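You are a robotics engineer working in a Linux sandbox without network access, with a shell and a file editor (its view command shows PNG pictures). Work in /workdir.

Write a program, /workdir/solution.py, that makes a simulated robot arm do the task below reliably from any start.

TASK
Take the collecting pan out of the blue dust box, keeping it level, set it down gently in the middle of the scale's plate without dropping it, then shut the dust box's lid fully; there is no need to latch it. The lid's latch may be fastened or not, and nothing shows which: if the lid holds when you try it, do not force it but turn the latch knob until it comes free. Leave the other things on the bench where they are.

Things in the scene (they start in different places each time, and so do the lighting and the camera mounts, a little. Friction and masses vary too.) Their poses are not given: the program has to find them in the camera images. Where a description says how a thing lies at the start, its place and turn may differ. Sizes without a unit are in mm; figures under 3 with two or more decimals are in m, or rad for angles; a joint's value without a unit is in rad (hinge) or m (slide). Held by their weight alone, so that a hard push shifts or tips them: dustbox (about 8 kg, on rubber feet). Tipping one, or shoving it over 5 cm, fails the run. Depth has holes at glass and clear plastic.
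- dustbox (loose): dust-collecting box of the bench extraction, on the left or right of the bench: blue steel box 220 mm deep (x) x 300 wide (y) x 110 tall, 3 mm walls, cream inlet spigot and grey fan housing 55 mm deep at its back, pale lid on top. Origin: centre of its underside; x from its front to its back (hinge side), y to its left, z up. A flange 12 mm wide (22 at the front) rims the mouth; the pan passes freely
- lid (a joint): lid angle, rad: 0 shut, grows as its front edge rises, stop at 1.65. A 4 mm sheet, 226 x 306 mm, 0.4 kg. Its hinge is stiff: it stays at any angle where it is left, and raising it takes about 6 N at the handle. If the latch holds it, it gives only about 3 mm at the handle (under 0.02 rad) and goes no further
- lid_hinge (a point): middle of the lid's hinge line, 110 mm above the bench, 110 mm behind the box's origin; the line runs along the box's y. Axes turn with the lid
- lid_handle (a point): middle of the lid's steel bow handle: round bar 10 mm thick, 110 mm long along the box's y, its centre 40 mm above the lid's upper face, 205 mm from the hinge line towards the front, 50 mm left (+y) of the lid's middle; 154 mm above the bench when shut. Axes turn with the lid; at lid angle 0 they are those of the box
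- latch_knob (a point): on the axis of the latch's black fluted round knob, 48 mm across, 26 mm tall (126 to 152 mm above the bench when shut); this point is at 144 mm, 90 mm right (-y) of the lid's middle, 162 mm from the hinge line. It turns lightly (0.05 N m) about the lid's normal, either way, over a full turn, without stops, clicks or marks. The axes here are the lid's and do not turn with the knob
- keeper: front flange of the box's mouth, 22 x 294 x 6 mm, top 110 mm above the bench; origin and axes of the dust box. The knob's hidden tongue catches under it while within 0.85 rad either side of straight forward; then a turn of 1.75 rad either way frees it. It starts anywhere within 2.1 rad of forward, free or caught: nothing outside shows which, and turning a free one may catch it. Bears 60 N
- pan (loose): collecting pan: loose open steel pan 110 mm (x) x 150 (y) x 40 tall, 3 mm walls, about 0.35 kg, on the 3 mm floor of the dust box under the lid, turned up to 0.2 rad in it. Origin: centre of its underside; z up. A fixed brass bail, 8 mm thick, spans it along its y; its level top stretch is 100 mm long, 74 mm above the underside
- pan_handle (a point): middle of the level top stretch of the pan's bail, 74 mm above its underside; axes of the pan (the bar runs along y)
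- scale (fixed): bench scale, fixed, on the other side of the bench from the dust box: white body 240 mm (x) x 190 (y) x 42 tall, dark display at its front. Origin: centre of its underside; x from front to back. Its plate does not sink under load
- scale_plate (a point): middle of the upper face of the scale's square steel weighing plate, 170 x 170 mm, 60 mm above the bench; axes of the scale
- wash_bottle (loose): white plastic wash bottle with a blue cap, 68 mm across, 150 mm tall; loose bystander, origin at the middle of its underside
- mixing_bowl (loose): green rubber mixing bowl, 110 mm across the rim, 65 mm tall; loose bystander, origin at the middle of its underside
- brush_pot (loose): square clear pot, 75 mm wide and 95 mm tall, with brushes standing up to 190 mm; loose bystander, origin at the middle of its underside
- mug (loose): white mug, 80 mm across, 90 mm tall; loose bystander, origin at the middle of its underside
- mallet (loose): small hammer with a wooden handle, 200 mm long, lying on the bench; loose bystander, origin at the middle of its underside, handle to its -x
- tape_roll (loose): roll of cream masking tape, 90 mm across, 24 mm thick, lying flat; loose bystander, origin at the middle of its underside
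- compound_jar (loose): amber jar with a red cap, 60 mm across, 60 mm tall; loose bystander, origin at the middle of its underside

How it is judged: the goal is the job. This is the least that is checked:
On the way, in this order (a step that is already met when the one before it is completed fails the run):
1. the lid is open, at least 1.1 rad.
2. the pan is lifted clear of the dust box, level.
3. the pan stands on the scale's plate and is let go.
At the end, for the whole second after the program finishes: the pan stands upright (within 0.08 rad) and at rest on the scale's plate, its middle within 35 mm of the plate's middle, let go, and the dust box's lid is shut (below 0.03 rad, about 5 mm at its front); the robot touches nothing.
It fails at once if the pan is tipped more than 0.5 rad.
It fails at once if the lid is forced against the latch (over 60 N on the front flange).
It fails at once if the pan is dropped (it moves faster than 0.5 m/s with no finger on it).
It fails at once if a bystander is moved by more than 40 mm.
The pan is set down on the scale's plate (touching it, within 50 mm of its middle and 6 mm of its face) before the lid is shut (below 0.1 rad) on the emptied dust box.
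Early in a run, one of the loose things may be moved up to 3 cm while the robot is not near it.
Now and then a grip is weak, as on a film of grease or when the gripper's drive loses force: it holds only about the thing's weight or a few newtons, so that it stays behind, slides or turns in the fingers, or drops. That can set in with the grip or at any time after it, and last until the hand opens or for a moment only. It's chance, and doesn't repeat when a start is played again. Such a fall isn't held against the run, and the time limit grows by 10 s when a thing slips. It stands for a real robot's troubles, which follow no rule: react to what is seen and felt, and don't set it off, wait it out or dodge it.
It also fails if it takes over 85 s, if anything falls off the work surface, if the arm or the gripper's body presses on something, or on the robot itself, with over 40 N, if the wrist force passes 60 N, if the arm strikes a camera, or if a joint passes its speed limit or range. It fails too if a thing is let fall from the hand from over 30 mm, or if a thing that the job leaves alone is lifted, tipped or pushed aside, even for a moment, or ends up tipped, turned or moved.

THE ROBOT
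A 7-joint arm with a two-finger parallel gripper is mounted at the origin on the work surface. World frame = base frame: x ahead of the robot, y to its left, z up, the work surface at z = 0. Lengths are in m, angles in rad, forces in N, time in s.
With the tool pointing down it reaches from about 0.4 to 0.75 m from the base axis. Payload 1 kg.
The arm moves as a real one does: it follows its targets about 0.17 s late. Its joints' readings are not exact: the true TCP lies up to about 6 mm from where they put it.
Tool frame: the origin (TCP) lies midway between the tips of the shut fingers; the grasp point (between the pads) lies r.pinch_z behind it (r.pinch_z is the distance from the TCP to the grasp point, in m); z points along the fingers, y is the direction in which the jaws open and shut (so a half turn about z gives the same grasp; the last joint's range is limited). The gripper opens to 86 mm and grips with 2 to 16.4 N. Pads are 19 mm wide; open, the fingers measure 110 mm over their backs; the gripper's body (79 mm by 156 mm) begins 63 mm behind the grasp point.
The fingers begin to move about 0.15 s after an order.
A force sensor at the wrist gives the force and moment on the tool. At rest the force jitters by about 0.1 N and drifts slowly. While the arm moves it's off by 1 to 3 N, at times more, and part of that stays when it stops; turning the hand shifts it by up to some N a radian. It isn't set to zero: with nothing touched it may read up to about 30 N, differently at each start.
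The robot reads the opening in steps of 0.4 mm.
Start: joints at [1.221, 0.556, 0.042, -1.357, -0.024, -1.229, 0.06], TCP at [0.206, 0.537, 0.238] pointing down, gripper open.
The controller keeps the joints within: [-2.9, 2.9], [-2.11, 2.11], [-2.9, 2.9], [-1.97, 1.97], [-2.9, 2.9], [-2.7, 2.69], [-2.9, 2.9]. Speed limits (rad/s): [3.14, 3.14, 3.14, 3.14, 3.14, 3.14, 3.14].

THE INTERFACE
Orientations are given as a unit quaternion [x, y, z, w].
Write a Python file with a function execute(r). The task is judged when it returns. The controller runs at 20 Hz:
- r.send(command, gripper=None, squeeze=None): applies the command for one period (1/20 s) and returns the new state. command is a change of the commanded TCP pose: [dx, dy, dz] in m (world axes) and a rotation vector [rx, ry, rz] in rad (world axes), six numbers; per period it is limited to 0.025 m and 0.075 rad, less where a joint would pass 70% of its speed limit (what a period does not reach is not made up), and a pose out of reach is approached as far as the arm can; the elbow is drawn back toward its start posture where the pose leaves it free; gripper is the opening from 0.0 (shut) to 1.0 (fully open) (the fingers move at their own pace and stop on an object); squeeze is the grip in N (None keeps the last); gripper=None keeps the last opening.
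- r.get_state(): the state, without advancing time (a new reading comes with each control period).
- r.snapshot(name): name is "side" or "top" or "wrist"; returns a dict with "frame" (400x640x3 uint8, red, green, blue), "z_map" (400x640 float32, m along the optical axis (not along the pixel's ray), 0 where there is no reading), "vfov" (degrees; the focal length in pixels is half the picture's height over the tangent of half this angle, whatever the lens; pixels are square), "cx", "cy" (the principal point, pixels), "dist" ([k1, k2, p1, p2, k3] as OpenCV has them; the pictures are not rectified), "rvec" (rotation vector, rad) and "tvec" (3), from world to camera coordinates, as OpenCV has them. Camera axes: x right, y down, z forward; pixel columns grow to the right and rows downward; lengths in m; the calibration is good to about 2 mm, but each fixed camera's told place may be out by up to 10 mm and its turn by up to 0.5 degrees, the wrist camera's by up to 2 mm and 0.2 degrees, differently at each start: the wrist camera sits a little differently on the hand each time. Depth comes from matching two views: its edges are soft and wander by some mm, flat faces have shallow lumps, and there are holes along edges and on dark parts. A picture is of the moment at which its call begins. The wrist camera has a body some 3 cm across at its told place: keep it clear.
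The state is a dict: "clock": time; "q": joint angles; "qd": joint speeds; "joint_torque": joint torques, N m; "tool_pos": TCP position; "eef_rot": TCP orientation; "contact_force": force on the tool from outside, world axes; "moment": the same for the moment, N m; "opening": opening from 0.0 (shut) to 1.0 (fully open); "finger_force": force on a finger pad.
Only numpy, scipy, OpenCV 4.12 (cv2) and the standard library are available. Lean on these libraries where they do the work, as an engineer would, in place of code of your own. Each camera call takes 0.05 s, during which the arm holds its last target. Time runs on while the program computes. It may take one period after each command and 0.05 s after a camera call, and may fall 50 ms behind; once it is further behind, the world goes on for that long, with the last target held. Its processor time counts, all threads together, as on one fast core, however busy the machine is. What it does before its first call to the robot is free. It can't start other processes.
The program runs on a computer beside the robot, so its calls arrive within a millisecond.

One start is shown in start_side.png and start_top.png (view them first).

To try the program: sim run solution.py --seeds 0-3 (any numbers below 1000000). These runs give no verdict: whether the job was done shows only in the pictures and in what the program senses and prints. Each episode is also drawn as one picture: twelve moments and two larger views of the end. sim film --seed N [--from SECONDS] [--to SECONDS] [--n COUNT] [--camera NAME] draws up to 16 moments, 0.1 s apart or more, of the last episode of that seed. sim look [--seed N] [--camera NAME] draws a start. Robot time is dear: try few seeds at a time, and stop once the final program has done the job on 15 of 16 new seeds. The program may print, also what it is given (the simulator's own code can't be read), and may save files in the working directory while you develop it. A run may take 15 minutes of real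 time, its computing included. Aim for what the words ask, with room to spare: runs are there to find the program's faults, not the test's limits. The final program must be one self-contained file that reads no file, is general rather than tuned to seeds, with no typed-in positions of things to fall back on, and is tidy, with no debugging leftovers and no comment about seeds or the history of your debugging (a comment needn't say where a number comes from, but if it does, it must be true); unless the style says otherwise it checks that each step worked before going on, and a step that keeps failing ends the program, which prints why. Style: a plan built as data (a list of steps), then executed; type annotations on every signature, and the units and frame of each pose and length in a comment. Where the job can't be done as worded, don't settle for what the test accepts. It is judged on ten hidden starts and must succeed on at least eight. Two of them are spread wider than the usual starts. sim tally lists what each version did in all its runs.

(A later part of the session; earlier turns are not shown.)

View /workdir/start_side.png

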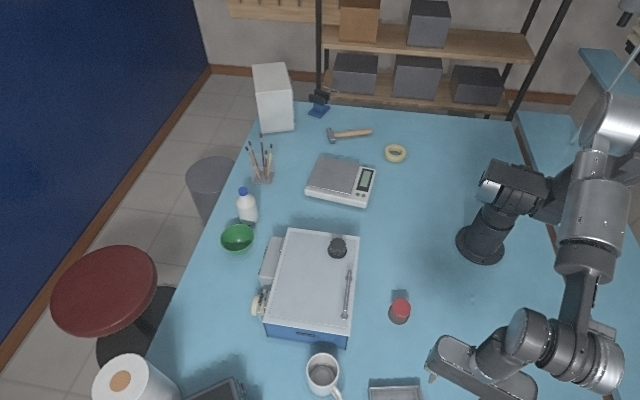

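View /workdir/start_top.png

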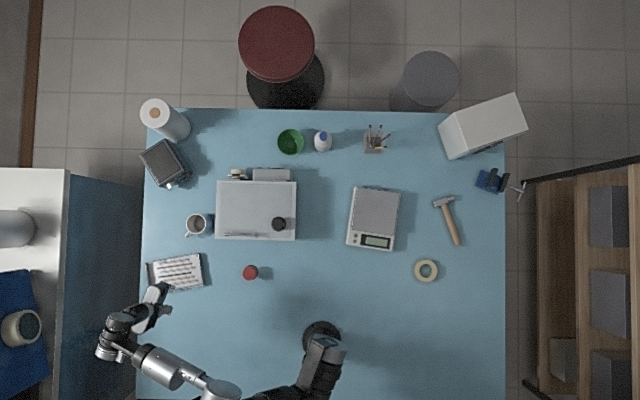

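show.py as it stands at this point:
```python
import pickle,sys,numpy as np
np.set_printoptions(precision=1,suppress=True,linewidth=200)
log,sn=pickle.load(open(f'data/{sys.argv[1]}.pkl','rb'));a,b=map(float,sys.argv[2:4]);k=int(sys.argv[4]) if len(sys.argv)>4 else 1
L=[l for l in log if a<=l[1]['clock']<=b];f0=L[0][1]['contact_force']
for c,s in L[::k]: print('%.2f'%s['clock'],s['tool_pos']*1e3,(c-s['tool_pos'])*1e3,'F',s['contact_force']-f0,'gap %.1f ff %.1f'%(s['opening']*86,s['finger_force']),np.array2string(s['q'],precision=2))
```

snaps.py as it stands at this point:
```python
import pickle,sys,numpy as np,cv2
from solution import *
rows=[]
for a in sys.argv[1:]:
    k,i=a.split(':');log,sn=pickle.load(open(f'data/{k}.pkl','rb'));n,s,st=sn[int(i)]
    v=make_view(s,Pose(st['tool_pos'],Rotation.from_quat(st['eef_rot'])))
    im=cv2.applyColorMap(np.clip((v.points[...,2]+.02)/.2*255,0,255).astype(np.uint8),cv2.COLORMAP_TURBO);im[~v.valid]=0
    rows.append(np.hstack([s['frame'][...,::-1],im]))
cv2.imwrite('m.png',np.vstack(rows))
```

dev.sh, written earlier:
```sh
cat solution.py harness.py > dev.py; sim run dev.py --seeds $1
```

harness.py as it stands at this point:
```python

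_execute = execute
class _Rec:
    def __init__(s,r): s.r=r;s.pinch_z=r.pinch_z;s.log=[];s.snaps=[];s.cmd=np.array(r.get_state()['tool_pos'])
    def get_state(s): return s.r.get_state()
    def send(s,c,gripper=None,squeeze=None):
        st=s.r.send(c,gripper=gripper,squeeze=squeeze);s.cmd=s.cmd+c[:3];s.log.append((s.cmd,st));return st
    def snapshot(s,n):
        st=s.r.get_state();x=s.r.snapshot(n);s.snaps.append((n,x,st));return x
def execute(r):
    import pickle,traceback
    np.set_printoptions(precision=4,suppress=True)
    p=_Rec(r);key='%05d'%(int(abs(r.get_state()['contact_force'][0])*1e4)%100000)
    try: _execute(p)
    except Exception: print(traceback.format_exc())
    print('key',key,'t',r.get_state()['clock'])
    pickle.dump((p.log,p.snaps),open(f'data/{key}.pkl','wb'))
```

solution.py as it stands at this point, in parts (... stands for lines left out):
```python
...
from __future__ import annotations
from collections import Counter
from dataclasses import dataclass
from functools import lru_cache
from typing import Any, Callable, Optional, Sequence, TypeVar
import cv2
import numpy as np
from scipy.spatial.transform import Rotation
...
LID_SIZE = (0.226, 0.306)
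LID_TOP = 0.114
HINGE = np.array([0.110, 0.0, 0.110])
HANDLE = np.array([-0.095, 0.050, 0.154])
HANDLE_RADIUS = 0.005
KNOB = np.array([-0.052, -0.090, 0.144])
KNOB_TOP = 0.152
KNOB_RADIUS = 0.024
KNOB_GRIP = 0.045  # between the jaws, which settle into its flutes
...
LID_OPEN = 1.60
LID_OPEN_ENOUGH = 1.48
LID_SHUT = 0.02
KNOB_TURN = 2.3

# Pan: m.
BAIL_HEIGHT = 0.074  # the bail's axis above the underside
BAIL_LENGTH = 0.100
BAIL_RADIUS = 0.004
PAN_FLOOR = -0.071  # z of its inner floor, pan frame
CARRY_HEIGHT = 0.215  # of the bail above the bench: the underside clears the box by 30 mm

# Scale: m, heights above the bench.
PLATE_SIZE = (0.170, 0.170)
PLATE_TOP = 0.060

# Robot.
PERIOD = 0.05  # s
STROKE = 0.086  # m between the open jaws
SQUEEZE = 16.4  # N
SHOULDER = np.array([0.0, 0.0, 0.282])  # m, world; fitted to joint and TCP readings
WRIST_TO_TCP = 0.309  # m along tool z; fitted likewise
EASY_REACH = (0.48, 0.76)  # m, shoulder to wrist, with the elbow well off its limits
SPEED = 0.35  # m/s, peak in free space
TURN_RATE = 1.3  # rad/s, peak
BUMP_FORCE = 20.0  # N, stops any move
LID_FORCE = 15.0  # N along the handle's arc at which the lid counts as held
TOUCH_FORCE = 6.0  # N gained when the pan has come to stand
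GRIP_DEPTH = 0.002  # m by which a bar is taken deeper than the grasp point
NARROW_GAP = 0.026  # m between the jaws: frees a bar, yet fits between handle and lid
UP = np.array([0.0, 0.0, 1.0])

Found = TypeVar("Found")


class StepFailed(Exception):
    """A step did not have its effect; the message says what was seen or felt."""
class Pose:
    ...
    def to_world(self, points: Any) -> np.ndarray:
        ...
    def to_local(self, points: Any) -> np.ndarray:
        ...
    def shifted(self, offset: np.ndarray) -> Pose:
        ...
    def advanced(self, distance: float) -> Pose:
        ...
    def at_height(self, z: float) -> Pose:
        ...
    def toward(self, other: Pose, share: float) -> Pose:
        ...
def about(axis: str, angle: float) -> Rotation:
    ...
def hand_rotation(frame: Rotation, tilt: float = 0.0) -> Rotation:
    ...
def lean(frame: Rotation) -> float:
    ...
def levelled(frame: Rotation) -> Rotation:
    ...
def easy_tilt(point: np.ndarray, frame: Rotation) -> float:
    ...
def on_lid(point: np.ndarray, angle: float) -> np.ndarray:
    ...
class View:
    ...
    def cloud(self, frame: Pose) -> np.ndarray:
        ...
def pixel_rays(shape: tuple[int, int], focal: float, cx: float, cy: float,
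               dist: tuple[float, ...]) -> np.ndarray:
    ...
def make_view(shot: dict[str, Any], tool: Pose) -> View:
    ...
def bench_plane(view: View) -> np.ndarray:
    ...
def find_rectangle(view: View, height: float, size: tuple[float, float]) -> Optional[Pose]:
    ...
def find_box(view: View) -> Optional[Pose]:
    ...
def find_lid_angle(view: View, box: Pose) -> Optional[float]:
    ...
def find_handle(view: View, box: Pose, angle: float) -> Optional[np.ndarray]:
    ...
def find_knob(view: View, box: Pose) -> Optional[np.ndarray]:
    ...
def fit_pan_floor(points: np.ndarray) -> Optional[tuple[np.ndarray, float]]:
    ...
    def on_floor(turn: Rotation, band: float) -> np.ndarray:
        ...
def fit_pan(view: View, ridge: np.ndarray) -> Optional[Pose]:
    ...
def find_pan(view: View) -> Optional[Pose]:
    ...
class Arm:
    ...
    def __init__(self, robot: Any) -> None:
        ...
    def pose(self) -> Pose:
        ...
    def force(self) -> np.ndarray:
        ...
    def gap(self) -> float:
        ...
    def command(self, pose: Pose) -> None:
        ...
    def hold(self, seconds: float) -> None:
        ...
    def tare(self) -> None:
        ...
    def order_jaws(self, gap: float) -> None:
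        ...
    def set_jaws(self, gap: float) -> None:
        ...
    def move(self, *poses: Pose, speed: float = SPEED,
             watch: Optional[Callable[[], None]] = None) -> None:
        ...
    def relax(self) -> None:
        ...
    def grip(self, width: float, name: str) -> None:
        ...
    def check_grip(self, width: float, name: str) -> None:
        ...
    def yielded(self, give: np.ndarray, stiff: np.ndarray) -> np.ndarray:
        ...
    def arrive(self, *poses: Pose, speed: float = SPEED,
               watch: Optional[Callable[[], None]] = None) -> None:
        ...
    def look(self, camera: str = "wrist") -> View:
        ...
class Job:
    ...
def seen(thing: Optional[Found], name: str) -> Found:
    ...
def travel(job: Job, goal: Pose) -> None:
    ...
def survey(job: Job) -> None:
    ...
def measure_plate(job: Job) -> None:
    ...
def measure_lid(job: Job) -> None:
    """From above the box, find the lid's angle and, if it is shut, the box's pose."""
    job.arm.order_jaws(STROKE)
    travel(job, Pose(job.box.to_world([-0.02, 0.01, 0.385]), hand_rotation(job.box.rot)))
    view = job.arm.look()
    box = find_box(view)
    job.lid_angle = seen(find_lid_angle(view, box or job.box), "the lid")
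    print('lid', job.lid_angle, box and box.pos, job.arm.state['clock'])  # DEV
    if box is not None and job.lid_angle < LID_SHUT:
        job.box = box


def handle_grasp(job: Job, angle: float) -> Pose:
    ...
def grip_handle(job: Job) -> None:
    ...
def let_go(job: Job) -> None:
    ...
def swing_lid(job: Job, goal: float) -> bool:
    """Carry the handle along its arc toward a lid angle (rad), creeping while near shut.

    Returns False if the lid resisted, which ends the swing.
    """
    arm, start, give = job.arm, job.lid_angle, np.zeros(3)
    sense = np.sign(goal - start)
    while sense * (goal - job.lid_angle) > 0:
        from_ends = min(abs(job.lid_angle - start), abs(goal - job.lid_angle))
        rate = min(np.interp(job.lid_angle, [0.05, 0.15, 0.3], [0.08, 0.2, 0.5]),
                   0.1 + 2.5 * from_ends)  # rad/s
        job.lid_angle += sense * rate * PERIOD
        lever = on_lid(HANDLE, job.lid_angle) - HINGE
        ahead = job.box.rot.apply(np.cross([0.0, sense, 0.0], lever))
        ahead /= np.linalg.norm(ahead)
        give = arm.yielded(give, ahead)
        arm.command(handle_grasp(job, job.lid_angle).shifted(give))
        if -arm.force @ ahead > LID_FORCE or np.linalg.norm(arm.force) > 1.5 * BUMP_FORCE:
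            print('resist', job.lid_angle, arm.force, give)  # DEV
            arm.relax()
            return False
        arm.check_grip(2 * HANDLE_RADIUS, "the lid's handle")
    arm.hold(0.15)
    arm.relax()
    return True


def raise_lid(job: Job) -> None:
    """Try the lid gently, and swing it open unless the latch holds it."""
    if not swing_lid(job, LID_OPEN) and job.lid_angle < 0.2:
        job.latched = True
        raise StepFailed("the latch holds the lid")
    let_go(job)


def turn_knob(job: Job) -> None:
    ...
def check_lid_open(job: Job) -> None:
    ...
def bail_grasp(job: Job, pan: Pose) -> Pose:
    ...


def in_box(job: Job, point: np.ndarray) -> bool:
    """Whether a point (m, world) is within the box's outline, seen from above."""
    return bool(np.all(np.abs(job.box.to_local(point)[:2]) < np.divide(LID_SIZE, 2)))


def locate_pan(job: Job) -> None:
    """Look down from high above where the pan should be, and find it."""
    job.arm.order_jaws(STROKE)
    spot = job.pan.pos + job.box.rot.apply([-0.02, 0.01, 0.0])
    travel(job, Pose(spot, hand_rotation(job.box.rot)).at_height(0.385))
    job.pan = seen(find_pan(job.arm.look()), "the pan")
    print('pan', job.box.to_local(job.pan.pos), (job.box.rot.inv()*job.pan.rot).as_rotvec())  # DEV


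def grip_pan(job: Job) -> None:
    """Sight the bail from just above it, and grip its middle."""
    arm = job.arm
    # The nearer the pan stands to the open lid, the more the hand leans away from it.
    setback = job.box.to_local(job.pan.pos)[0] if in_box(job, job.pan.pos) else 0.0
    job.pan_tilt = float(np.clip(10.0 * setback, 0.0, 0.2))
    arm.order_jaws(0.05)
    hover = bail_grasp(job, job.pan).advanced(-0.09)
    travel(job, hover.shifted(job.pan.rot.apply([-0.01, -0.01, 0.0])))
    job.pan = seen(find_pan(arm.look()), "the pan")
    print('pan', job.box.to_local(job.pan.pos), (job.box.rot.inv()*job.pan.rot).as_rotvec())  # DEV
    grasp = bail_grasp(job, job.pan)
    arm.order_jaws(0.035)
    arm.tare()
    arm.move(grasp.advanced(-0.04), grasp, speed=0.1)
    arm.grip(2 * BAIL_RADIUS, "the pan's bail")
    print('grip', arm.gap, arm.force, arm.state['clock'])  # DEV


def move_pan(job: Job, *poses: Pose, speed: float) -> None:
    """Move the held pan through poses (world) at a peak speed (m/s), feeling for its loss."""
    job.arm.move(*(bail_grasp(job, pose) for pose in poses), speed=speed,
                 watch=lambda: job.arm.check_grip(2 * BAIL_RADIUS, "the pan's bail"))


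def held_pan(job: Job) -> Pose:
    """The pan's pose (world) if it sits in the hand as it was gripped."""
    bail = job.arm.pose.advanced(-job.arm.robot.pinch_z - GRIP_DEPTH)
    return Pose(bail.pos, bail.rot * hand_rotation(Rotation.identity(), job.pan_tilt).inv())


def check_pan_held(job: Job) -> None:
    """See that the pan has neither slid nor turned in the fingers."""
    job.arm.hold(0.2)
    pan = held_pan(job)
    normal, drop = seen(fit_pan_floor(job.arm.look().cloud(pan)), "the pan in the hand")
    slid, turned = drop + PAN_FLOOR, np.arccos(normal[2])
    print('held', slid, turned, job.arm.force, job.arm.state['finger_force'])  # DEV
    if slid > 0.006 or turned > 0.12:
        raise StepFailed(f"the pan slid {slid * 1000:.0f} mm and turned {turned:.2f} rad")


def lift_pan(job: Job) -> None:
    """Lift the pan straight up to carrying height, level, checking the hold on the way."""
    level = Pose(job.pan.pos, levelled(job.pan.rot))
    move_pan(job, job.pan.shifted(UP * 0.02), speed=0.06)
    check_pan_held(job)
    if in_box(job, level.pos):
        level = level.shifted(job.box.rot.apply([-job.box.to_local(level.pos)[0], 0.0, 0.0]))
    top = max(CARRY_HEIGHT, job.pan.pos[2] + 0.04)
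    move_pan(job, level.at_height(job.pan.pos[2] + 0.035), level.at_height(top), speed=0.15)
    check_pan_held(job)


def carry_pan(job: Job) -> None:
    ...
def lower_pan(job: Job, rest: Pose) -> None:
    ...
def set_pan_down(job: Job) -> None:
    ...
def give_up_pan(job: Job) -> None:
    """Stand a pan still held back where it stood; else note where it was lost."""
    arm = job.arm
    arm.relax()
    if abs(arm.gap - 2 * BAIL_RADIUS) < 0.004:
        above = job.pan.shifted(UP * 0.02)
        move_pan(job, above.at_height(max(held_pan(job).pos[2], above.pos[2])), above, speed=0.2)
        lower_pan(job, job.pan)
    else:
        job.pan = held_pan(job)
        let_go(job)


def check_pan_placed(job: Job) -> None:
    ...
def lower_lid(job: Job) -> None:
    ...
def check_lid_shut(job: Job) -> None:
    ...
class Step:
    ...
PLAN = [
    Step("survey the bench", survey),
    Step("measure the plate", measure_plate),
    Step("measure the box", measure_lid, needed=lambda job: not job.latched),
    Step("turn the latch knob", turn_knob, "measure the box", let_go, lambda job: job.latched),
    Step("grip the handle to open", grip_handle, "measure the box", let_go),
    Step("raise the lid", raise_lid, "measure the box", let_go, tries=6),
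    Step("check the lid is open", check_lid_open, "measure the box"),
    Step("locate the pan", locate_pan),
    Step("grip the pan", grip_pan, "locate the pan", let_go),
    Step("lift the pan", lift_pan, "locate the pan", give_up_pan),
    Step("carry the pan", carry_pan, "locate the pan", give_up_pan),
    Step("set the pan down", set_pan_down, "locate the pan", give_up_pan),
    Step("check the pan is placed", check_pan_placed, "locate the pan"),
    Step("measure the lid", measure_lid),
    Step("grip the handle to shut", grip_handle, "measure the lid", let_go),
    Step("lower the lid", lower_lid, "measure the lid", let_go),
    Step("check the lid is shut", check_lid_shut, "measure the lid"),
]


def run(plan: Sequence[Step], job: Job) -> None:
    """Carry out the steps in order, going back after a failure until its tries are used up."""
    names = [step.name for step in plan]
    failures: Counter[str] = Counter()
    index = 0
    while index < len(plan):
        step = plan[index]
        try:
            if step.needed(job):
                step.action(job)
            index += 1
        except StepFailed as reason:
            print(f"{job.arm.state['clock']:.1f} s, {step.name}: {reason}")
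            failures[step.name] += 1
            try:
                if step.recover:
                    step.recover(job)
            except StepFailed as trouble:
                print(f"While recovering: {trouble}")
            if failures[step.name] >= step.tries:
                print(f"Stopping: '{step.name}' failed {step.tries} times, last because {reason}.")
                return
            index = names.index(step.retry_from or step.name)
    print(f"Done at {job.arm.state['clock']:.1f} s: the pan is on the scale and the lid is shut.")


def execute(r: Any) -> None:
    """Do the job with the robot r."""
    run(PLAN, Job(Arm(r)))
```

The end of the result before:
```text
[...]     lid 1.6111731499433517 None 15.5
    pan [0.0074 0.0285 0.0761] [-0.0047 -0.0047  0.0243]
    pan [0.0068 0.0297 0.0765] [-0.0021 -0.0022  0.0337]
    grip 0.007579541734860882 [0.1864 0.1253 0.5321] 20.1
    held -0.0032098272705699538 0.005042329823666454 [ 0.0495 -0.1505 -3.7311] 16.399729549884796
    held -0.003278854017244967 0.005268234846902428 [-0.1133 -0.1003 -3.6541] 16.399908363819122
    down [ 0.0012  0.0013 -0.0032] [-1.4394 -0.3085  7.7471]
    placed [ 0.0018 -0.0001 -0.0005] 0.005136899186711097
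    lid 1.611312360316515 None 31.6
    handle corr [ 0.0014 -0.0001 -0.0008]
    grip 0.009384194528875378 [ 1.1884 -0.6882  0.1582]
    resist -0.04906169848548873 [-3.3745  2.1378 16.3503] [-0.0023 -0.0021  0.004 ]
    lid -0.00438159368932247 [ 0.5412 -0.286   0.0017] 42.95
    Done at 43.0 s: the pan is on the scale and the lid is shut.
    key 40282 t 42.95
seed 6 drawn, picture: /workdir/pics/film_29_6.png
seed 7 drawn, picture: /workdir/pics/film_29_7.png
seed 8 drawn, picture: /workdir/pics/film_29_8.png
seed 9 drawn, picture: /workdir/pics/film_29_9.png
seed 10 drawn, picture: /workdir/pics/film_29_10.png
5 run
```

```bash
cd /workdir; python3 show.py 33666 34 38.5 2; python3 show.py 33666 12.5 23 4;  python3 snaps.py 33666:3 33666:5 33666:9
```

View /workdir/m.png

```text
34.01 [503.2 281.   63.6] [-1.3  0.1 -1.1] F [0. 0. 0.] gap 35.0 ff 0.0 [ 0.55  0.76  0.01 -1.55 -0.02 -0.82 -0.84]
34.11 [503.2 281.   63.4] [-1.3  0.  -0.8] F [-0.   0.1  0.3] gap 35.0 ff 0.0 [ 0.55  0.76  0.01 -1.55 -0.02 -0.82 -0.84]
34.21 [503.1 281.1  63.2] [-1.2 -0.  -0.6] F [ 0.  -0.1  0.2] gap 31.0 ff 0.0 [ 0.55  0.76  0.01 -1.55 -0.02 -0.82 -0.84]
34.31 [503.1 281.1  63.1] [-1.2 -0.1 -0.5] F [0.1 0.  0. ] gap 15.2 ff 0.0 [ 0.55  0.76  0.01 -1.55 -0.02 -0.82 -0.84]
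34.41 [503.4 281.2  63.1] [-1.5 -0.1 -0.5] F [ 0.2  0.2 -0. ] gap 7.6 ff 16.4 [ 0.55  0.76  0.01 -1.55 -0.02 -0.82 -0.84]
34.51 [503.4 281.2  63.1] [-1.5 -0.1 -0.5] F [0.2 0.3 0.7] gap 7.6 ff 16.4 [ 0.55  0.76  0.01 -1.55 -0.02 -0.82 -0.84]
34.61 [503.3 281.2  63. ] [-1.4 -0.1  1.4] F [ 0.2 -0.   0.8] gap 7.6 ff 8.6 [ 0.55  0.76  0.01 -1.55 -0.02 -0.82 -0.84]
34.71 [503.3 281.1  63.1] [-1.4 -0.1  7. ] F [ 1.   0.3 -0.2] gap 7.6 ff 8.6 [ 0.55  0.76  0.01 -1.55 -0.02 -0.82 -0.84]
34.81 [500.8 279.7  63.1] [ 1.1  1.3 13. ] F [ 0.3  0.1 -1.2] gap 7.6 ff 8.6 [ 0.55  0.76  0.01 -1.55 -0.02 -0.83 -0.84]
34.91 [498.6 278.2  67.3] [ 3.3  2.8 13.9] F [ 0.2  0.  -1.8] gap 7.6 ff 8.6 [ 0.55  0.75  0.01 -1.55 -0.02 -0.84 -0.84]
35.01 [499.5 279.3  74.5] [2.4 1.8 8.1] F [-0.6  0.5 -1. ] gap 7.6 ff 8.6 [ 0.55  0.74  0.01 -1.55 -0.02 -0.85 -0.84]
35.11 [502.2 281.1  81.1] [-0.3 -0.1  1.5] F [-0.3  0.   1.6] gap 2.5 ff 0.1 [ 0.55  0.73  0.01 -1.54 -0.02 -0.86 -0.84]
35.21 [502.5 280.9  81.8] [-0.6  0.2  0.8] F [-0.3 -0.9 -0.8] gap 0.4 ff 0.0 [ 0.55  0.73  0.01 -1.54 -0.02 -0.86 -0.84]
35.36 [502.1 281.4  82.1] [-2.2  0.4 -3.1] F [-0.2 -0.2  0. ] gap 0.4 ff 0.0 [ 0.55  0.73  0.01 -1.54 -0.02 -0.86 -0.84]
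35.46 [502.3 281.   82. ] [-2.4  0.8 -3.1] F [ 0.1 -0.2 -0.1] gap 0.4 ff 0.0 [ 0.55  0.73  0.01 -1.54 -0.02 -0.86 -0.84]
35.56 [502.2 281.6  82.1] [-2.3  0.2 -3.1] F [0.  0.1 0.1] gap 0.4 ff 0.0 [ 0.55  0.73  0.01 -1.54 -0.02 -0.86 -0.84]
35.66 [501.9 281.9  82.1] [-2.  -0.2 -3.1] F [0.  0.1 0. ] gap 0.4 ff 0.0 [ 0.56  0.73  0.01 -1.54 -0.02 -0.86 -0.84]
35.76 [501.9 281.8  82. ] [-2.  -0.1 -3.1] F [-0.2  0.  -0.3] gap 4.3 ff 0.0 [ 0.56  0.73  0.01 -1.54 -0.02 -0.86 -0.84]
35.86 [502.1 282.1  82. ] [-2.2 -0.4 -3. ] F [-0.1 -0.1  0.2] gap 19.9 ff 0.0 [ 0.56  0.73  0.01 -1.54 -0.02 -0.86 -0.84]
35.96 [501.6 282.   80.8] [-1.8 -0.2 -1.9] F [-0.2  0.2 -0.4] gap 25.3 ff 0.0 [ 0.56  0.74  0.01 -1.54 -0.02 -0.86 -0.84]
36.06 [501.6 282.   80.2] [-1.7 -0.2 -1.3] F [-0.3  0.2 -0.4] gap 26.0 ff 0.0 [ 0.56  0.74  0.01 -1.54 -0.02 -0.86 -0.84]
36.16 [501.4 282.1  79.8] [-1.5 -0.4 -0.8] F [ 0.2 -0.2  0. ] gap 26.0 ff 0.0 [ 0.56  0.74  0.01 -1.54 -0.02 -0.86 -0.84]
36.26 [501.4 282.   79.7] [-1.6 -0.3  4. ] F [-0.  -0.1  0.1] gap 26.0 ff 0.0 [ 0.56  0.74  0.01 -1.54 -0.02 -0.86 -0.84]
36.36 [500.3 281.4  79.9] [-0.6  0.4 17.8] F [ 0.6  0.8 -0.2] gap 26.0 ff 0.0 [ 0.56  0.74  0.01 -1.54 -0.02 -0.86 -0.84]
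36.46 [496.5 279.   85.4] [ 2.9  2.9 27.3] F [-1.  -0.8 -1.5] gap 26.0 ff 0.0 [ 0.56  0.73  0.01 -1.54 -0.02 -0.88 -0.84]
36.56 [499.8 280.8 102.4] [-0.5  1.1 24.6] F [-0.3 -0.4  0.4] gap 26.0 ff 0.0 [ 0.56  0.71  0.01 -1.52 -0.02 -0.91 -0.84]
36.66 [500.7 281.2 118.3] [-1.5  0.8 15.3] F [-0.3  0.5 -0.2] gap 26.0 ff 0.0 [ 0.56  0.68  0.01 -1.51 -0.02 -0.94 -0.84]
36.76 [501.3 281.3 129.1] [-2.1  0.6  4.9] F [-0.2 -0.5  0.9] gap 26.0 ff 0.0 [ 0.56  0.67  0.   -1.5  -0.02 -0.96 -0.84]
36.86 [500.6 281.  132.6] [-1.4  0.9  2.8] F [-0.4  0.1  0.1] gap 26.0 ff 0.0 [ 0.56  0.66  0.01 -1.5  -0.02 -0.97 -0.84]
36.96 [499.8 280.4 134.1] [-0.6  1.6  9.9] F [ 0.1  0.3 -0.2] gap 37.2 ff 0.0 [ 0.56  0.66  0.01 -1.5  -0.02 -0.98 -0.84]
37.06 [499.1 280.1 139.9] [ 0.1  1.8 24.7] F [ 0.5 -0.9 -1.2] gap 54.9 ff 0.0 [ 0.56  0.66  0.01 -1.49 -0.02 -0.99 -0.84]
37.16 [498.8 280.9 155.2] [ 0.4  1.1 40.3] F [ 1.  -0.8 -0.6] gap 72.9 ff 0.0 [ 0.56  0.64  0.01 -1.48 -0.02 -1.03 -0.84]
37.26 [498.4 282.7 180. ] [ 0.8 -0.7 50.2] F [ 0.   0.5 -0.2] gap 84.1 ff 0.0 [ 0.56  0.61  0.01 -1.45 -0.02 -1.09 -0.84]
37.36 [499.2 282.7 211.6] [-0.1 -0.8 53.6] F [ 1.6  1.1 -0.3] gap 85.9 ff 0.0 [ 0.55  0.58  0.02 -1.4  -0.02 -1.16 -0.84]
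37.46 [499.6 283.1 245.6] [-0.4 -1.1 54.5] F [-0.8  0.7 -1.8] gap 85.9 ff 0.0 [ 0.55  0.55  0.02 -1.35 -0.02 -1.24 -0.84]
37.56 [499.6 283.3 280.4] [-1.2 -0.9 53.6] F [-1.  -0.4 -1.4] gap 85.9 ff 0.0 [ 0.54  0.53  0.03 -1.29 -0.03 -1.33 -0.84]
37.66 [499.3 283.5 314.6] [-4.9  1.2 46.7] F [-1.7  0.3  1.3] gap 85.9 ff 0.0 [ 0.54  0.51  0.05 -1.22 -0.03 -1.41 -0.84]
37.76 [497.  284.8 344.7] [-9.2  3.8 32.1] F [1.4 1.2 1.1] gap 85.9 ff 0.0 [ 0.53  0.49  0.06 -1.15 -0.04 -1.49 -0.84]
37.86 [491.8 287.7 366. ] [-9.5  4.1 15.7] F [ 0.1 -0.2  1.3] gap 85.9 ff 0.0 [ 0.53  0.48  0.08 -1.11 -0.04 -1.55 -0.85]
37.96 [486.6 289.7 377.1] [-6.4  3.3  4.8] F [-0.7  0.2  0.8] gap 85.9 ff 0.0 [ 0.53  0.47  0.09 -1.09 -0.04 -1.58 -0.87]
38.06 [483.6 290.3 380.7] [-3.6  2.9  1.2] F [-0.2 -0.   0.4] gap 85.9 ff 0.0 [ 0.53  0.47  0.09 -1.09 -0.04 -1.59 -0.88]
38.16 [482.1 291.1 381.1] [-2.1  2.1  0.8] F [-0.1  0.1  0. ] gap 85.9 ff 0.0 [ 0.53  0.47  0.1  -1.09 -0.04 -1.59 -0.88]
38.26 [481.8 291.3 381.4] [-1.8  1.9  0.5] F [ 0.1  0.2 -0.2] gap 85.9 ff 0.0 [ 0.53  0.47  0.1  -1.09 -0.04 -1.6  -0.89]
38.41 [481.3 292.2 381.8] [-1.3  0.9  0.1] F [0.  0.1 0.1] gap 85.9 ff 0.0 [ 0.53  0.47  0.1  -1.09 -0.04 -1.6  -0.89]
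12.51 [449.9 199.1 207.5] [-1.4  0.7 -5. ] F [0. 0. 0.] gap 85.9 ff 0.0 [ 0.51  0.44 -0.06 -1.66  0.03 -1.04 -1.07]
12.71 [450.7 199.5 198.5] [ -2.2   5.5 -14.6] F [-0.5  0.4  0.4] gap 85.9 ff 0.0 [ 0.51  0.45 -0.06 -1.67  0.03 -1.02 -1.07]
12.91 [450.7 203.  179.6] [ -2.1   4.3 -15.4] F [-0.4  1.2  0.6] gap 85.9 ff 0.0 [ 0.51  0.48 -0.06 -1.69  0.03 -0.98 -1.06]
13.11 [450.3 205.1 160. ] [ -1.8   2.2 -15.8] F [-0.2 -0.1  0.7] gap 85.9 ff 0.0 [ 0.52  0.51 -0.06 -1.71  0.03 -0.93 -1.06]
13.31 [449.8 205.4 141.7] [-1.2  1.9 -6.1] F [ 0.7 -0.6 -0.7] gap 85.9 ff 0.0 [ 0.52  0.53 -0.06 -1.73  0.04 -0.89 -1.06]
13.51 [449.9 206.6 136.7] [-1.4  0.6 -1.1] F [ 0.1  0.1 -0.1] gap 85.9 ff 0.0 [ 0.52  0.54 -0.06 -1.73  0.04 -0.87 -1.06]
13.71 [449.9 206.8 136.3] [-1.4  0.4 -0.7] F [ 0.  -0.1 -0.1] gap 85.9 ff 0.0 [ 0.52  0.54 -0.06 -1.73  0.04 -0.87 -1.06]
13.91 [449.8 206.9 136. ] [-1.3  0.4 -0.4] F [ 0.1  0.  -0. ] gap 57.4 ff 0.0 [ 0.52  0.54 -0.06 -1.73  0.04 -0.87 -1.06]
14.11 [449.5 206.9 136. ] [-0.9  0.4 -0.4] F [-0.5  0.1  0. ] gap 44.0 ff 16.4 [ 0.52  0.54 -0.06 -1.73  0.04 -0.87 -1.06]
14.31 [449.5 206.9 136. ] [-0.9  0.4 -0.4] F [-0.8  0.1  0.4] gap 44.0 ff 16.4 [ 0.52  0.54 -0.06 -1.73  0.04 -0.87 -1.06]
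14.51 [449.4 207.  135.4] [-0.8  0.2  0.2] F [ 0.6 -2.9  1.3] gap 44.0 ff 16.4 [ 0.52  0.54 -0.06 -1.73  0.04 -0.87 -1.04]
14.71 [449.2 207.  135. ] [-0.5  0.   0.7] F [ 1.6 -1.9  1.9] gap 44.0 ff 16.4 [ 0.53  0.55 -0.08 -1.73  0.05 -0.87 -0.97]
14.91 [448.9 207.  134.8] [-0.1 -0.2  1.2] F [ 1.1 -1.6  3.5] gap 44.0 ff 16.4 [ 0.55  0.56 -0.11 -1.72  0.08 -0.87 -0.86]
15.11 [448.6 207.  134.8] [ 0.3 -0.5  1.6] F [ 0.9 -1.7  2.4] gap 44.0 ff 16.4 [ 0.58  0.57 -0.15 -1.71  0.11 -0.88 -0.7 ]
15.31 [448.2 207.2 134.8] [ 0.8 -0.7  1.7] F [ 1.1 -1.7  2.3] gap 44.0 ff 16.4 [ 0.61  0.58 -0.2  -1.7   0.14 -0.88 -0.51]
15.51 [447.9 207.5 134.7] [ 1.2 -1.1  1.9] F [-0.2 -0.4  1.6] gap 44.0 ff 16.4 [ 0.65  0.6  -0.25 -1.68  0.19 -0.89 -0.29]
15.71 [447.6 207.9 134.5] [ 1.4 -1.6  2.2] F [ 1.3 -0.2  0.8] gap 44.0 ff 16.4 [ 0.68  0.61 -0.3  -1.67  0.23 -0.9  -0.05]
15.91 [447.4 208.4 134.5] [ 1.6 -2.1  2.2] F [ 0.4 -0.2  1.9] gap 44.0 ff 16.4 [ 0.71  0.63 -0.35 -1.66  0.27 -0.91  0.18]
16.11 [447.4 208.8 134.6] [ 1.5 -2.6  2.4] F [-0.2  0.3  1.8] gap 44.0 ff 16.4 [ 0.73  0.65 -0.39 -1.64  0.3  -0.91  0.41]
16.31 [447.6 209.2 134.6] [ 1.4 -3.   2.5] F [ 0.4 -0.2  1.1] gap 44.0 ff 16.4 [ 0.75  0.66 -0.42 -1.64  0.33 -0.92  0.61]
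16.51 [447.7 209.5 134.6] [ 1.2 -3.3  2.5] F [0.6 0.4 1.6] gap 44.0 ff 16.4 [ 0.76  0.66 -0.43 -1.63  0.34 -0.92  0.77]
16.71 [447.9 209.7 134.6] [ 1.1 -3.5  2.5] F [1.1 0.3 0.5] gap 44.0 ff 16.4 [ 0.76  0.67 -0.44 -1.63  0.35 -0.92  0.9 ]
16.91 [448.  209.8 134.5] [ 1.  -3.5  2.5] F [0.1 0.7 2.2] gap 44.0 ff 16.4 [ 0.76  0.67 -0.44 -1.63  0.34 -0.92  0.97]
17.11 [448.1 209.8 134.6] [ 0.9 -3.6  2.5] F [-1.6  1.9 -1.2] gap 44.0 ff 16.4 [ 0.75  0.66 -0.41 -1.63  0.32 -0.92  1.  ]
17.31 [451.1 203.9 137.2] [-2.1  2.4 -0.1] F [ 0.8 -1.4  1.1] gap 55.2 ff 0.0 [ 0.73  0.65 -0.4  -1.64  0.3  -0.91  1.02]
17.51 [450.4 205.4 137.3] [-1.4  0.9 -0.3] F [-0.2 -0.4 -0.6] gap 84.1 ff 0.0 [ 0.72  0.64 -0.37 -1.65  0.28 -0.91  1.03]
17.71 [450.3 205.5 137.4] [-1.3  0.7 -0.3] F [ 0.  -0.7 -0.4] gap 85.9 ff 0.0 [ 0.7   0.63 -0.35 -1.65  0.26 -0.9   1.05]
17.91 [450.2 205.6 138.2] [-1.2  0.6 10.2] F [-0.3 -0.2 -0.7] gap 85.9 ff 0.0 [ 0.69  0.62 -0.33 -1.66  0.25 -0.9   1.06]
18.11 [447.3 204.  154.8] [ 1.6  2.2 23.5] F [-0.2 -0.5 -1.3] gap 85.9 ff 0.0 [ 0.69  0.59 -0.32 -1.65  0.22 -0.94  1.08]
18.31 [449.5 205.3 182.7] [-0.5  1.   9.4] F [-0.4 -1.4  0.1] gap 85.9 ff 0.0 [ 0.68  0.55 -0.31 -1.62  0.19 -1.    1.1 ]
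18.51 [449.4 205.6 191.1] [-0.5  0.9  4.5] F [-0.1 -0.6 -0.2] gap 81.9 ff 0.0 [ 0.67  0.53 -0.29 -1.61  0.18 -1.02  1.12]
18.71 [449.3 206.5 199.6] [-1.6  5.6 12.4] F [-0.6 -0.8 -0.4] gap 49.4 ff 0.0 [ 0.66  0.52 -0.27 -1.6   0.16 -1.04  1.12]
18.91 [448.4 215.2 213.9] [-3.9 11.6  3.6] F [-1.3 -1.2  0.7] gap 45.1 ff 0.0 [ 0.65  0.49 -0.23 -1.59  0.12 -1.07  1.03]
19.11 [445.5 230.2 218.1] [-4.5 13.  -0.6] F [ 1.6 -0.9 -0.2] gap 45.1 ff 0.0 [ 0.63  0.47 -0.16 -1.59  0.09 -1.08  0.86]
19.31 [443.1 246.9 219.5] [-5.7 12.6 -1.9] F [-0.  -1.7 -0.4] gap 45.1 ff 0.0 [ 0.62  0.46 -0.09 -1.59  0.05 -1.09  0.67]
19.51 [440.1 263.4 219.9] [-6.2 12.4 -2.4] F [-0.8  0.1 -1. ] gap 45.1 ff 0.0 [ 0.61  0.46 -0.03 -1.59  0.01 -1.09  0.47]
19.71 [436.1 279.4 219.6] [-5.7 12.7 -2. ] F [ 0.7 -0.9 -0. ] gap 45.1 ff 0.0 [ 0.59  0.45  0.03 -1.59 -0.02 -1.1   0.27]
19.91 [431.2 294.7 218.5] [-4.4 13.8 -1. ] F [ 0.7 -0.3 -0.5] gap 45.1 ff 0.0 [ 0.59  0.45  0.09 -1.59 -0.05 -1.1   0.06]
20.11 [427.5 310.7 219.5] [-4.3 14.  -1.9] F [-0.3  0.8  0.7] gap 45.1 ff 0.0 [ 0.58  0.45  0.14 -1.58 -0.08 -1.11 -0.14]
20.31 [424.3 327.1 221.8] [-4.5 13.5 -5.1] F [-0.6  0.3  0.2] gap 45.1 ff 0.0 [ 0.57  0.45  0.19 -1.57 -0.1  -1.11 -0.35]
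20.51 [421.1 341.7 220.6] [ -3.2   8.  -10.1] F [-0.5 -0.3 -0.5] gap 45.1 ff 0.0 [ 0.57  0.46  0.23 -1.57 -0.12 -1.12 -0.54]
20.71 [421.1 345.6 215.1] [-3.4  5.  -7.6] F [-0.1 -0.8 -0.5] gap 45.1 ff 0.0 [ 0.57  0.47  0.24 -1.57 -0.13 -1.11 -0.63]
20.91 [419.2 350.2 210.3] [-1.5  0.4 -2.8] F [ 0.   0.6 -0. ] gap 45.1 ff 0.0 [ 0.59  0.48  0.23 -1.57 -0.13 -1.1  -0.65]
21.16 [418.8 350.4 208.3] [-1.2  0.2 -0.8] F [-0.1  0.  -0. ] gap 45.1 ff 0.0 [ 0.6   0.49  0.21 -1.56 -0.12 -1.1  -0.66]
21.36 [418.9 350.5 207.5] [-2.1  0.6 -7.4] F [-0.   0.1  0.3] gap 28.5 ff 0.0 [ 0.61  0.49  0.2  -1.56 -0.11 -1.1  -0.67]
21.56 [419.9 353.5 197.3] [ -5.1  -0.8 -17. ] F [ 0.1  0.3 -0.1] gap 26.0 ff 0.0 [ 0.63  0.51  0.18 -1.57 -0.11 -1.07 -0.67]
21.76 [416.5 353.3 176.4] [ -2.1  -0.2 -16.1] F [ 0.5 -0.  -0.4] gap 26.0 ff 0.0 [ 0.64  0.53  0.16 -1.59 -0.1  -1.02 -0.67]
21.96 [415.9 353.  156.2] [ -1.4   0.  -13.8] F [-0.5  0.1 -0.5] gap 26.0 ff 0.0 [ 0.65  0.56  0.15 -1.61 -0.1  -0.97 -0.68]
22.16 [415.4 352.5 142.8] [-0.9  0.5 -2.2] F [-0.2 -0.2 -0.6] gap 26.0 ff 0.0 [ 0.66  0.57  0.13 -1.63 -0.09 -0.95 -0.68]
22.36 [415.5 352.5 141.1] [-0.9  0.6 -0.5] F [ 0.2 -0.  -0.1] gap 26.0 ff 0.0 [ 0.67  0.58  0.12 -1.63 -0.09 -0.94 -0.69]
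22.56 [414.5 351.7 140.2] [0.  1.4 0.4] F [ 0.2  0.1 -0. ] gap 14.8 ff 0.0 [ 0.68  0.58  0.11 -1.63 -0.08 -0.94 -0.69]
22.76 [416.3 351.5 140.2] [-1.4  1.5  1.2] F [ 2.6  0.3 -1.7] gap 9.4 ff 16.4 [ 0.68  0.58  0.1  -1.62 -0.08 -0.94 -0.7 ]
22.96 [416.3 351.5 140.6] [0.3 1.5 4.5] F [ 4.1  0.3 -7.8] gap 9.4 ff 16.4 [ 0.69  0.58  0.09 -1.62 -0.07 -0.94 -0.7 ]
```

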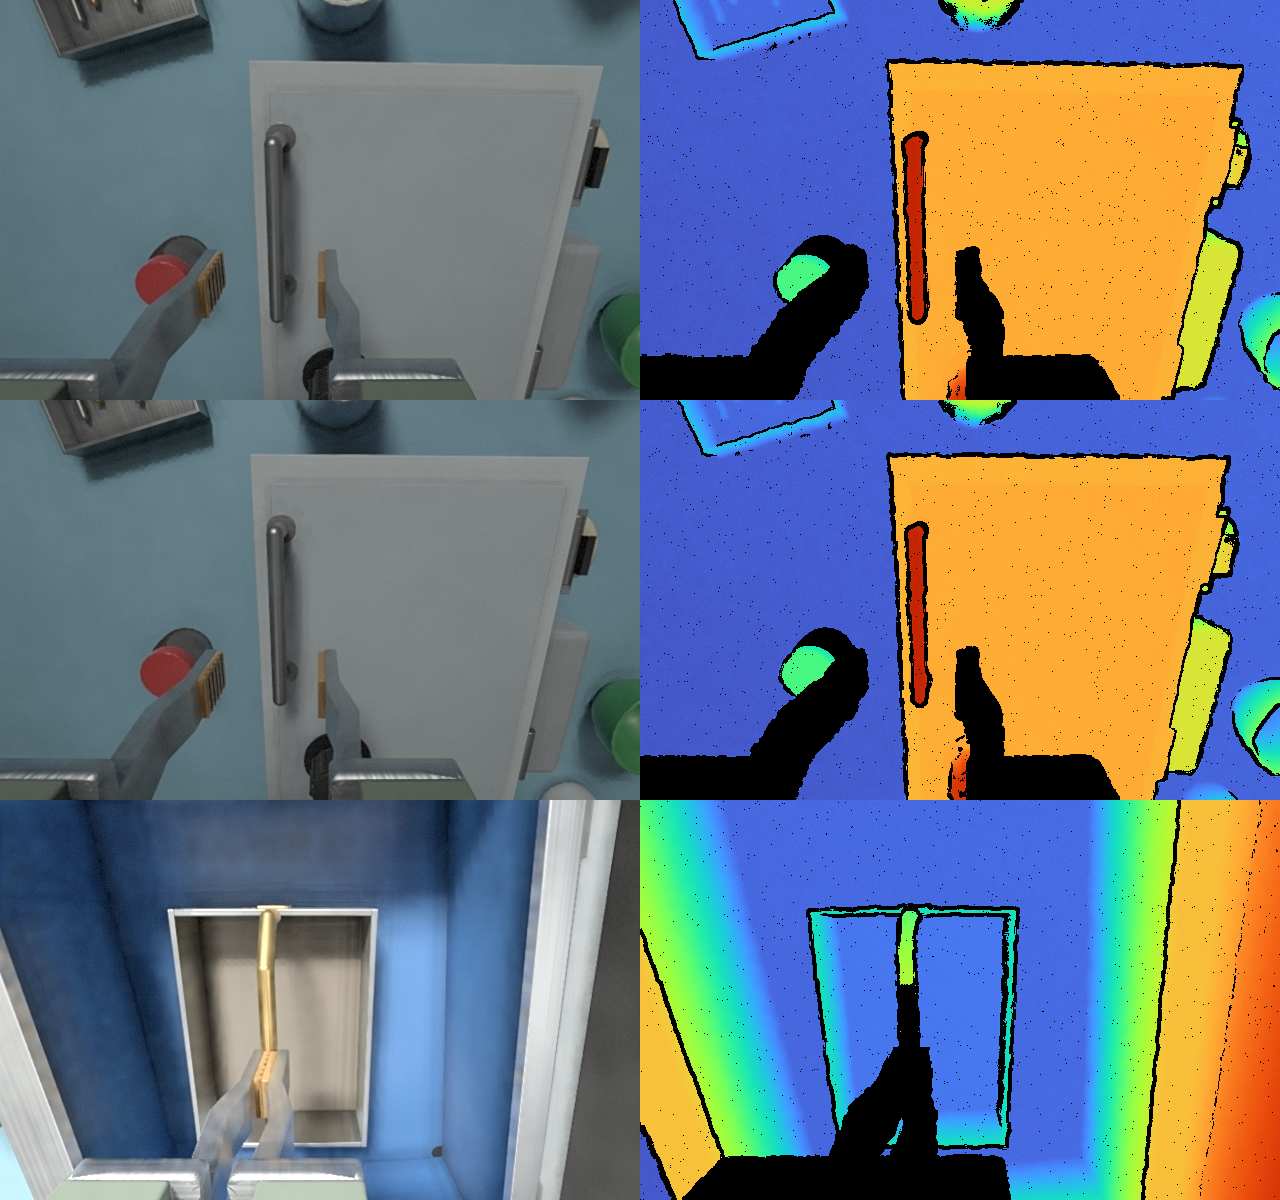

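```bash
cd /workdir; python3 - <<'E'
s=open('solution.py').read()
def rep(a,b):
    global s
    assert a in s,a
    s=s.replace(a,b)
rep("        job.latched = True\n","        job.latched, job.lid_angle = True, 0.0\n")
rep("CARRY_HEIGHT = 0.215  # of the bail above the bench: the underside clears the box by 30 mm","CARRY_HEIGHT = 0.210  # of the bail above the bench: the underside clears the box by 26 mm")
a=s.index('def locate_pan');b=s.index('def grip_pan')
s=s[:a]+'''def locate_pan(job: Job) -> None:
    """Look down from high above where the pan should be, then from either side of that."""
    job.arm.order_jaws(STROKE)
    for aside in (0.01, 0.12, -0.12):
        spot = job.pan.pos + job.box.rot.apply([-0.02, aside, 0.0])
        travel(job, Pose(spot, hand_rotation(job.box.rot)).at_height(LOOK_HEIGHT))
        pan = find_pan(job.arm.look())
        if pan is not None:
            break
    job.pan = seen(pan, "an upright pan")
    print('pan', job.box.to_local(job.pan.pos), (job.box.rot.inv()*job.pan.rot).as_rotvec())  # DEV


'''+s[b:]
rep("[-0.02, 0.01, 0.385]","[-0.02, 0.01, LOOK_HEIGHT]")
rep("UP = np.array","LOOK_HEIGHT = 0.385  # m, of the TCP above the bench: clear of the lid at any angle\nUP = np.array")
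a=s.index('def move_pan');b=s.index('def held_pan')
s=s[:a]+'''def move_pan(job: Job, *poses: Pose, speed: float, least_squeeze: float = 0.0) -> None:
    """Move the held pan through poses (world) at a peak speed (m/s), feeling for its loss.

    A force on the pads below least_squeeze (N) also fails the move.
    """
    def watch() -> None:
        """Feel the grip."""
        job.arm.check_grip(2 * BAIL_RADIUS, "the pan's bail")
        if abs(job.arm.state["finger_force"]) < least_squeeze:
            raise StepFailed(f"the grip fell to {job.arm.state['finger_force']:.0f} N")

    job.arm.move(*(bail_grasp(job, pose) for pose in poses), speed=speed, watch=watch)


'''+s[b:]
rep('''    job.arm.hold(0.2)
    pan = held_pan(job)
''','''    job.arm.hold(0.15)
    job.arm.check_grip(2 * BAIL_RADIUS, "the pan's bail")
    pan = held_pan(job)
''')
rep("move_pan(job, job.pan.shifted(UP * 0.02), speed=0.06)","firm = 0.7 * SQUEEZE\n    move_pan(job, job.pan.shifted(UP * 0.02), speed=0.06, least_squeeze=firm)")
rep("level.at_height(top), speed=0.15)","level.at_height(top),\n             speed=0.15, least_squeeze=firm)")
rep('''    arm.relax()
    if abs(arm.gap - 2 * BAIL_RADIUS) < 0.004:''','''    pan = held_pan(job)
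    arm.relax()
    if abs(arm.gap - 2 * BAIL_RADIUS) < 0.004:''')
rep('''        above = job.pan.shifted(UP * 0.02)
        move_pan(job, above.at_height(max(held_pan(job).pos[2], above.pos[2])), above, speed=0.2)
''','''        above = job.pan.at_height(min(pan.pos[2], job.pan.pos[2] + 0.02))
        move_pan(job, above.at_height(pan.pos[2]), above, speed=0.2)
''')
rep("        job.pan = held_pan(job)\n        let_go","        job.pan = pan\n        let_go")
a=s.index('def run(plan');b=s.index('def execute')
s=s[:a]+'''def attempt(job: Job, name: str, action: Callable[[Job], None]) -> bool:
    """Do an action; if it fails, print why and return False."""
    try:
        action(job)
    except StepFailed as reason:
        print(f"{job.arm.state['clock']:.1f} s, {name}: {reason}")
        return False
    return True


def run(plan: Sequence[Step], job: Job) -> None:
    """Carry out the steps in order, going back after a failure until its tries are used up."""
    names = [step.name for step in plan]
    failures: Counter[str] = Counter()
    index = 0
    while index < len(plan):
        step = plan[index]
        if not step.needed(job) or attempt(job, step.name, step.action):
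            index += 1
            continue
        failures[step.name] += 1
        if step.recover and not any(attempt(job, "recover", step.recover) for _ in range(3)):
            print(f"Stopping: the hand could not be freed after '{step.name}', see above.")
            return
        if failures[step.name] >= step.tries:
            print(f"Stopping: '{step.name}' failed {step.tries} times, for the reasons above.")
            return
        index = names.index(step.retry_from or step.name)
    print(f"Done at {job.arm.state['clock']:.1f} s: the pan is on the scale and the lid is shut.")


'''+s[b:]
open('solution.py','w').write(s)
h=open('harness.py').read()
h=h.replace("        st=s.r.send(c,","""        for f in FAULTS:
            if s.cur==f[0] and f not in s.done and s.r.get_state()['clock']-s.t0>=f[1]:
                s.done.append(f);s.n=4;gripper=f[2];print('INJECT',f,s.r.get_state()['tool_pos'])
        if s.n:
            s.n-=1
            if s.n==0: gripper=0.0
        st=s.r.send(c,""").replace("s.log=[];","s.log=[];s.done=[];s.n=0;s.cur=None;")
h=h.replace("    try: _execute(p)","""    global attempt
    _a=attempt
    def attempt(job,name,action):
        p.cur=name;p.t0=r.get_state()['clock'];return _a(job,name,action)
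    try: _execute(p)""")
open('harness.py','w').write(h)
open('dev.sh','w').write('''cat solution.py harness.py > dev.py; echo "FAULTS=[$2]" >> dev.py; sim run dev.py --seeds $1 | grep -vE "corr|    grip |resist"\n''')
E
sh dev.sh 11 "('raise the lid',2.8,.45),('carry the pan',0.4,.25),('lower the lid',1.2,.45)"; sh dev.sh 12 "('carry the pan',0.8,.25)"; sh dev.sh 13 "('carry the pan',1.1,.25)"
```

```text
seed 11: ran (83.0 s, 0.1 s of it while the program computed)
  peaks (forces smoothed over 0.04 s; joint_speed as a share of its limit): {'wrist_N': 19.3, 'joint_speed': 0.37}
  printed:
    lid -0.008291411399841297 [ 0.5835 -0.1768 -0.0007] 4.3
    INJECT ('raise the lid', 2.8, 0.45) [ 0.5563 -0.1219  0.2546]
    10.4 s, raise the lid: the lid's handle is not between the fingers (gap 21 mm)
    lid 0.7817443393170834 None 12.65
    lid 1.5930189311504364 None 20.65
    pan [ 0.0002 -0.0105  0.0737] [-0.0007 -0.0075  0.0556]
    pan [-0.0012 -0.0082  0.0755] [-0.0033 -0.0056  0.0603]
    held -0.001790181165219909 0.005755765708700197 [ 0.1056 -0.0093 -3.658 ] 16.39946937561035
    held -0.0018804302851078425 0.005161094230547678 [ 0.4356 -0.0504 -3.8439] 16.399543583393097
    INJECT ('carry the pan', 0.4, 0.25) [ 0.5786 -0.1578  0.1963]
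    27.9 s, carry the pan: the pan's bail is not between the fingers (gap 18 mm)
    pan [-0.0289  0.0637  0.0736] [ 0.0023 -0.0108 -0.0945]
    pan [-0.0309  0.0655  0.0755] [-0.0017 -0.0082 -0.0895]
    held -0.002037571866848789 0.005545208627327982 [-0.0908 -0.3281 -3.6994] 16.39889270067215
    held -0.0014761326931365532 0.13267003381921244 [ 0.0229  0.1158 -3.9304] 16.394877433776855
    37.1 s, lift the pan: the pan slid -1 mm and turned 0.13 rad
    down [-0.0008  0.0009 -0.0011] [-0.8986  0.4337  6.0099]
    pan [-0.0281  0.0646  0.0738] [ 0.0029 -0.0079 -0.0869]
    pan [-0.0299  0.0657  0.0755] [-0.0019 -0.0085 -0.086 ]
    47.6 s, lift the pan: the pan's bail is not between the fingers (gap 2 mm)
    pan [-0.0285  0.0646  0.0738] [ 0.0007 -0.0098 -0.0801]
    pan [-0.0301  0.0659  0.0755] [-0.0006 -0.0071 -0.0787]
    held -0.0025787349798261916 0.003084619060341313 [ 0.0029 -0.4151 -3.4764] 16.400029957294464
    held 0.000476241039775685 0.06828784169827012 [ 0.0373 -0.2549 -3.5013] 16.39989674091339
    down [-0.0002  0.001   0.0025] [-1.9388 -0.0758  8.0425]
    placed [ 0.0022 -0.      0.0004] 0.007365716666716967
    lid 1.5941899295896291 None 64.85
    INJECT ('lower the lid', 1.2, 0.45) [ 0.6735 -0.1345  0.3078]
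    69.4 s, lower the lid: the lid's handle is not between the fingers (gap 21 mm)
    lid 1.0484852463006973 None 71.65
    lid -0.007325391471385945 [ 0.5832 -0.1768 -0.0009] 81.65
    Done at 81.7 s: the pan is on the scale and the lid is shut.
    key 94111 t 81.65
seed 11 drawn, picture: /workdir/pics/film_30_11.png
1 run
seed 12: ran (47.4 s)
  peaks (forces smoothed over 0.04 s; joint_speed as a share of its limit): {'wrist_N': 8.98, 'joint_speed': 0.35}
  printed:
    lid -0.003980058431625355 [0.5191 0.1873 0.0015] 5.25
    lid 1.615516091696918 None 16.2
    pan [ 0.0063 -0.037   0.0745] [ 0.0048 -0.005  -0.1634]
    pan [ 0.0053 -0.0385  0.0762] [ 0.0023 -0.0033 -0.1591]
    held -0.002775115267018846 0.004881896584903857 [-0.5256 -0.5792 -3.6618] 16.399843096733093
    held -0.002804872768941785 0.0017584707540605627 [-0.4551 -0.5143 -3.5452] 16.39951765537262
    INJECT ('carry the pan', 0.8, 0.25) [0.5054 0.0282 0.1953]
    23.8 s, carry the pan: the pan's bail is not between the fingers (gap 18 mm)
    pan [-0.0054 -0.2062  0.1038] [-0.629   0.0235 -0.0644]
    29.4 s, grip the pan: cannot see the pan
    pan [-0.0057 -0.2055  0.1035] [-0.6261  0.0205 -0.0785]
    34.5 s, grip the pan: cannot see the pan
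    pan [-0.0053 -0.2043  0.1028] [-0.6286  0.0133 -0.091 ]
    39.7 s, grip the pan: cannot see the pan
    pan [-0.0053 -0.2042  0.1028] [-0.6266  0.0215 -0.0787]
    44.9 s, grip the pan: cannot see the pan
    Stopping: 'grip the pan' failed 4 times, for the reasons above.
    key 48879 t 46.1
seed 12 drawn, picture: /workdir/pics/film_31_12.png
1 run
seed 13: ran (66.4 s)
  peaks (forces smoothed over 0.04 s; joint_speed as a share of its limit): {'wrist_N': 18.39, 'joint_speed': 0.37}
  printed:
    lid -0.007531615346670149 [0.5391 0.1279 0.0038] 5.25
    9.2 s, raise the lid: the latch holds the lid
    lid 1.6082277193665504 None 30.0
    pan [ 0.0094 -0.0163  0.0772] [ 0.0037 -0.0029 -0.1622]
    pan [ 0.0083 -0.0168  0.0775] [ 0.0035 -0.0073 -0.1684]
    held -0.002329842934441703 0.007726475426219291 [-0.6704 -0.589  -4.9177] 16.398117542266846
    held -0.00229958392766344 0.009169547549208429 [ 0.0668 -0.5286 -5.1821] 16.39819175004959
    INJECT ('carry the pan', 1.1, 0.25) [ 0.5197 -0.0853  0.1948]
    37.9 s, carry the pan: the pan's bail is not between the fingers (gap 18 mm)
    pan [ 0.015  -0.2907  0.1342] [ 0.0007 -0.0106 -0.3058]
    pan [ 0.0137 -0.2923  0.1339] [ 0.0008 -0.0081 -0.3019]
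    held -0.002040698156805909 0.014181780770717835 [-0.4754  0.1882 -4.7908] 16.40026956796646
    held -0.002040970108859688 0.01593553014966282 [-0.178  -0.0464 -4.7645] 16.399908363819122
    down [-0.0006  0.0005 -0.0023] [-1.0384  0.9188  6.8394]
    placed [ 0.0027 -0.0009 -0.0008] 0.00847819464729498
    lid 1.609233946353197 None 53.55
    lid -0.00798412263393402 [0.5376 0.1284 0.0038] 65.1
    Done at 65.1 s: the pan is on the scale and the lid is shut.
    key 29954 t 65.1
seed 13 drawn, picture: /workdir/pics/film_32_13.png
1 run
```

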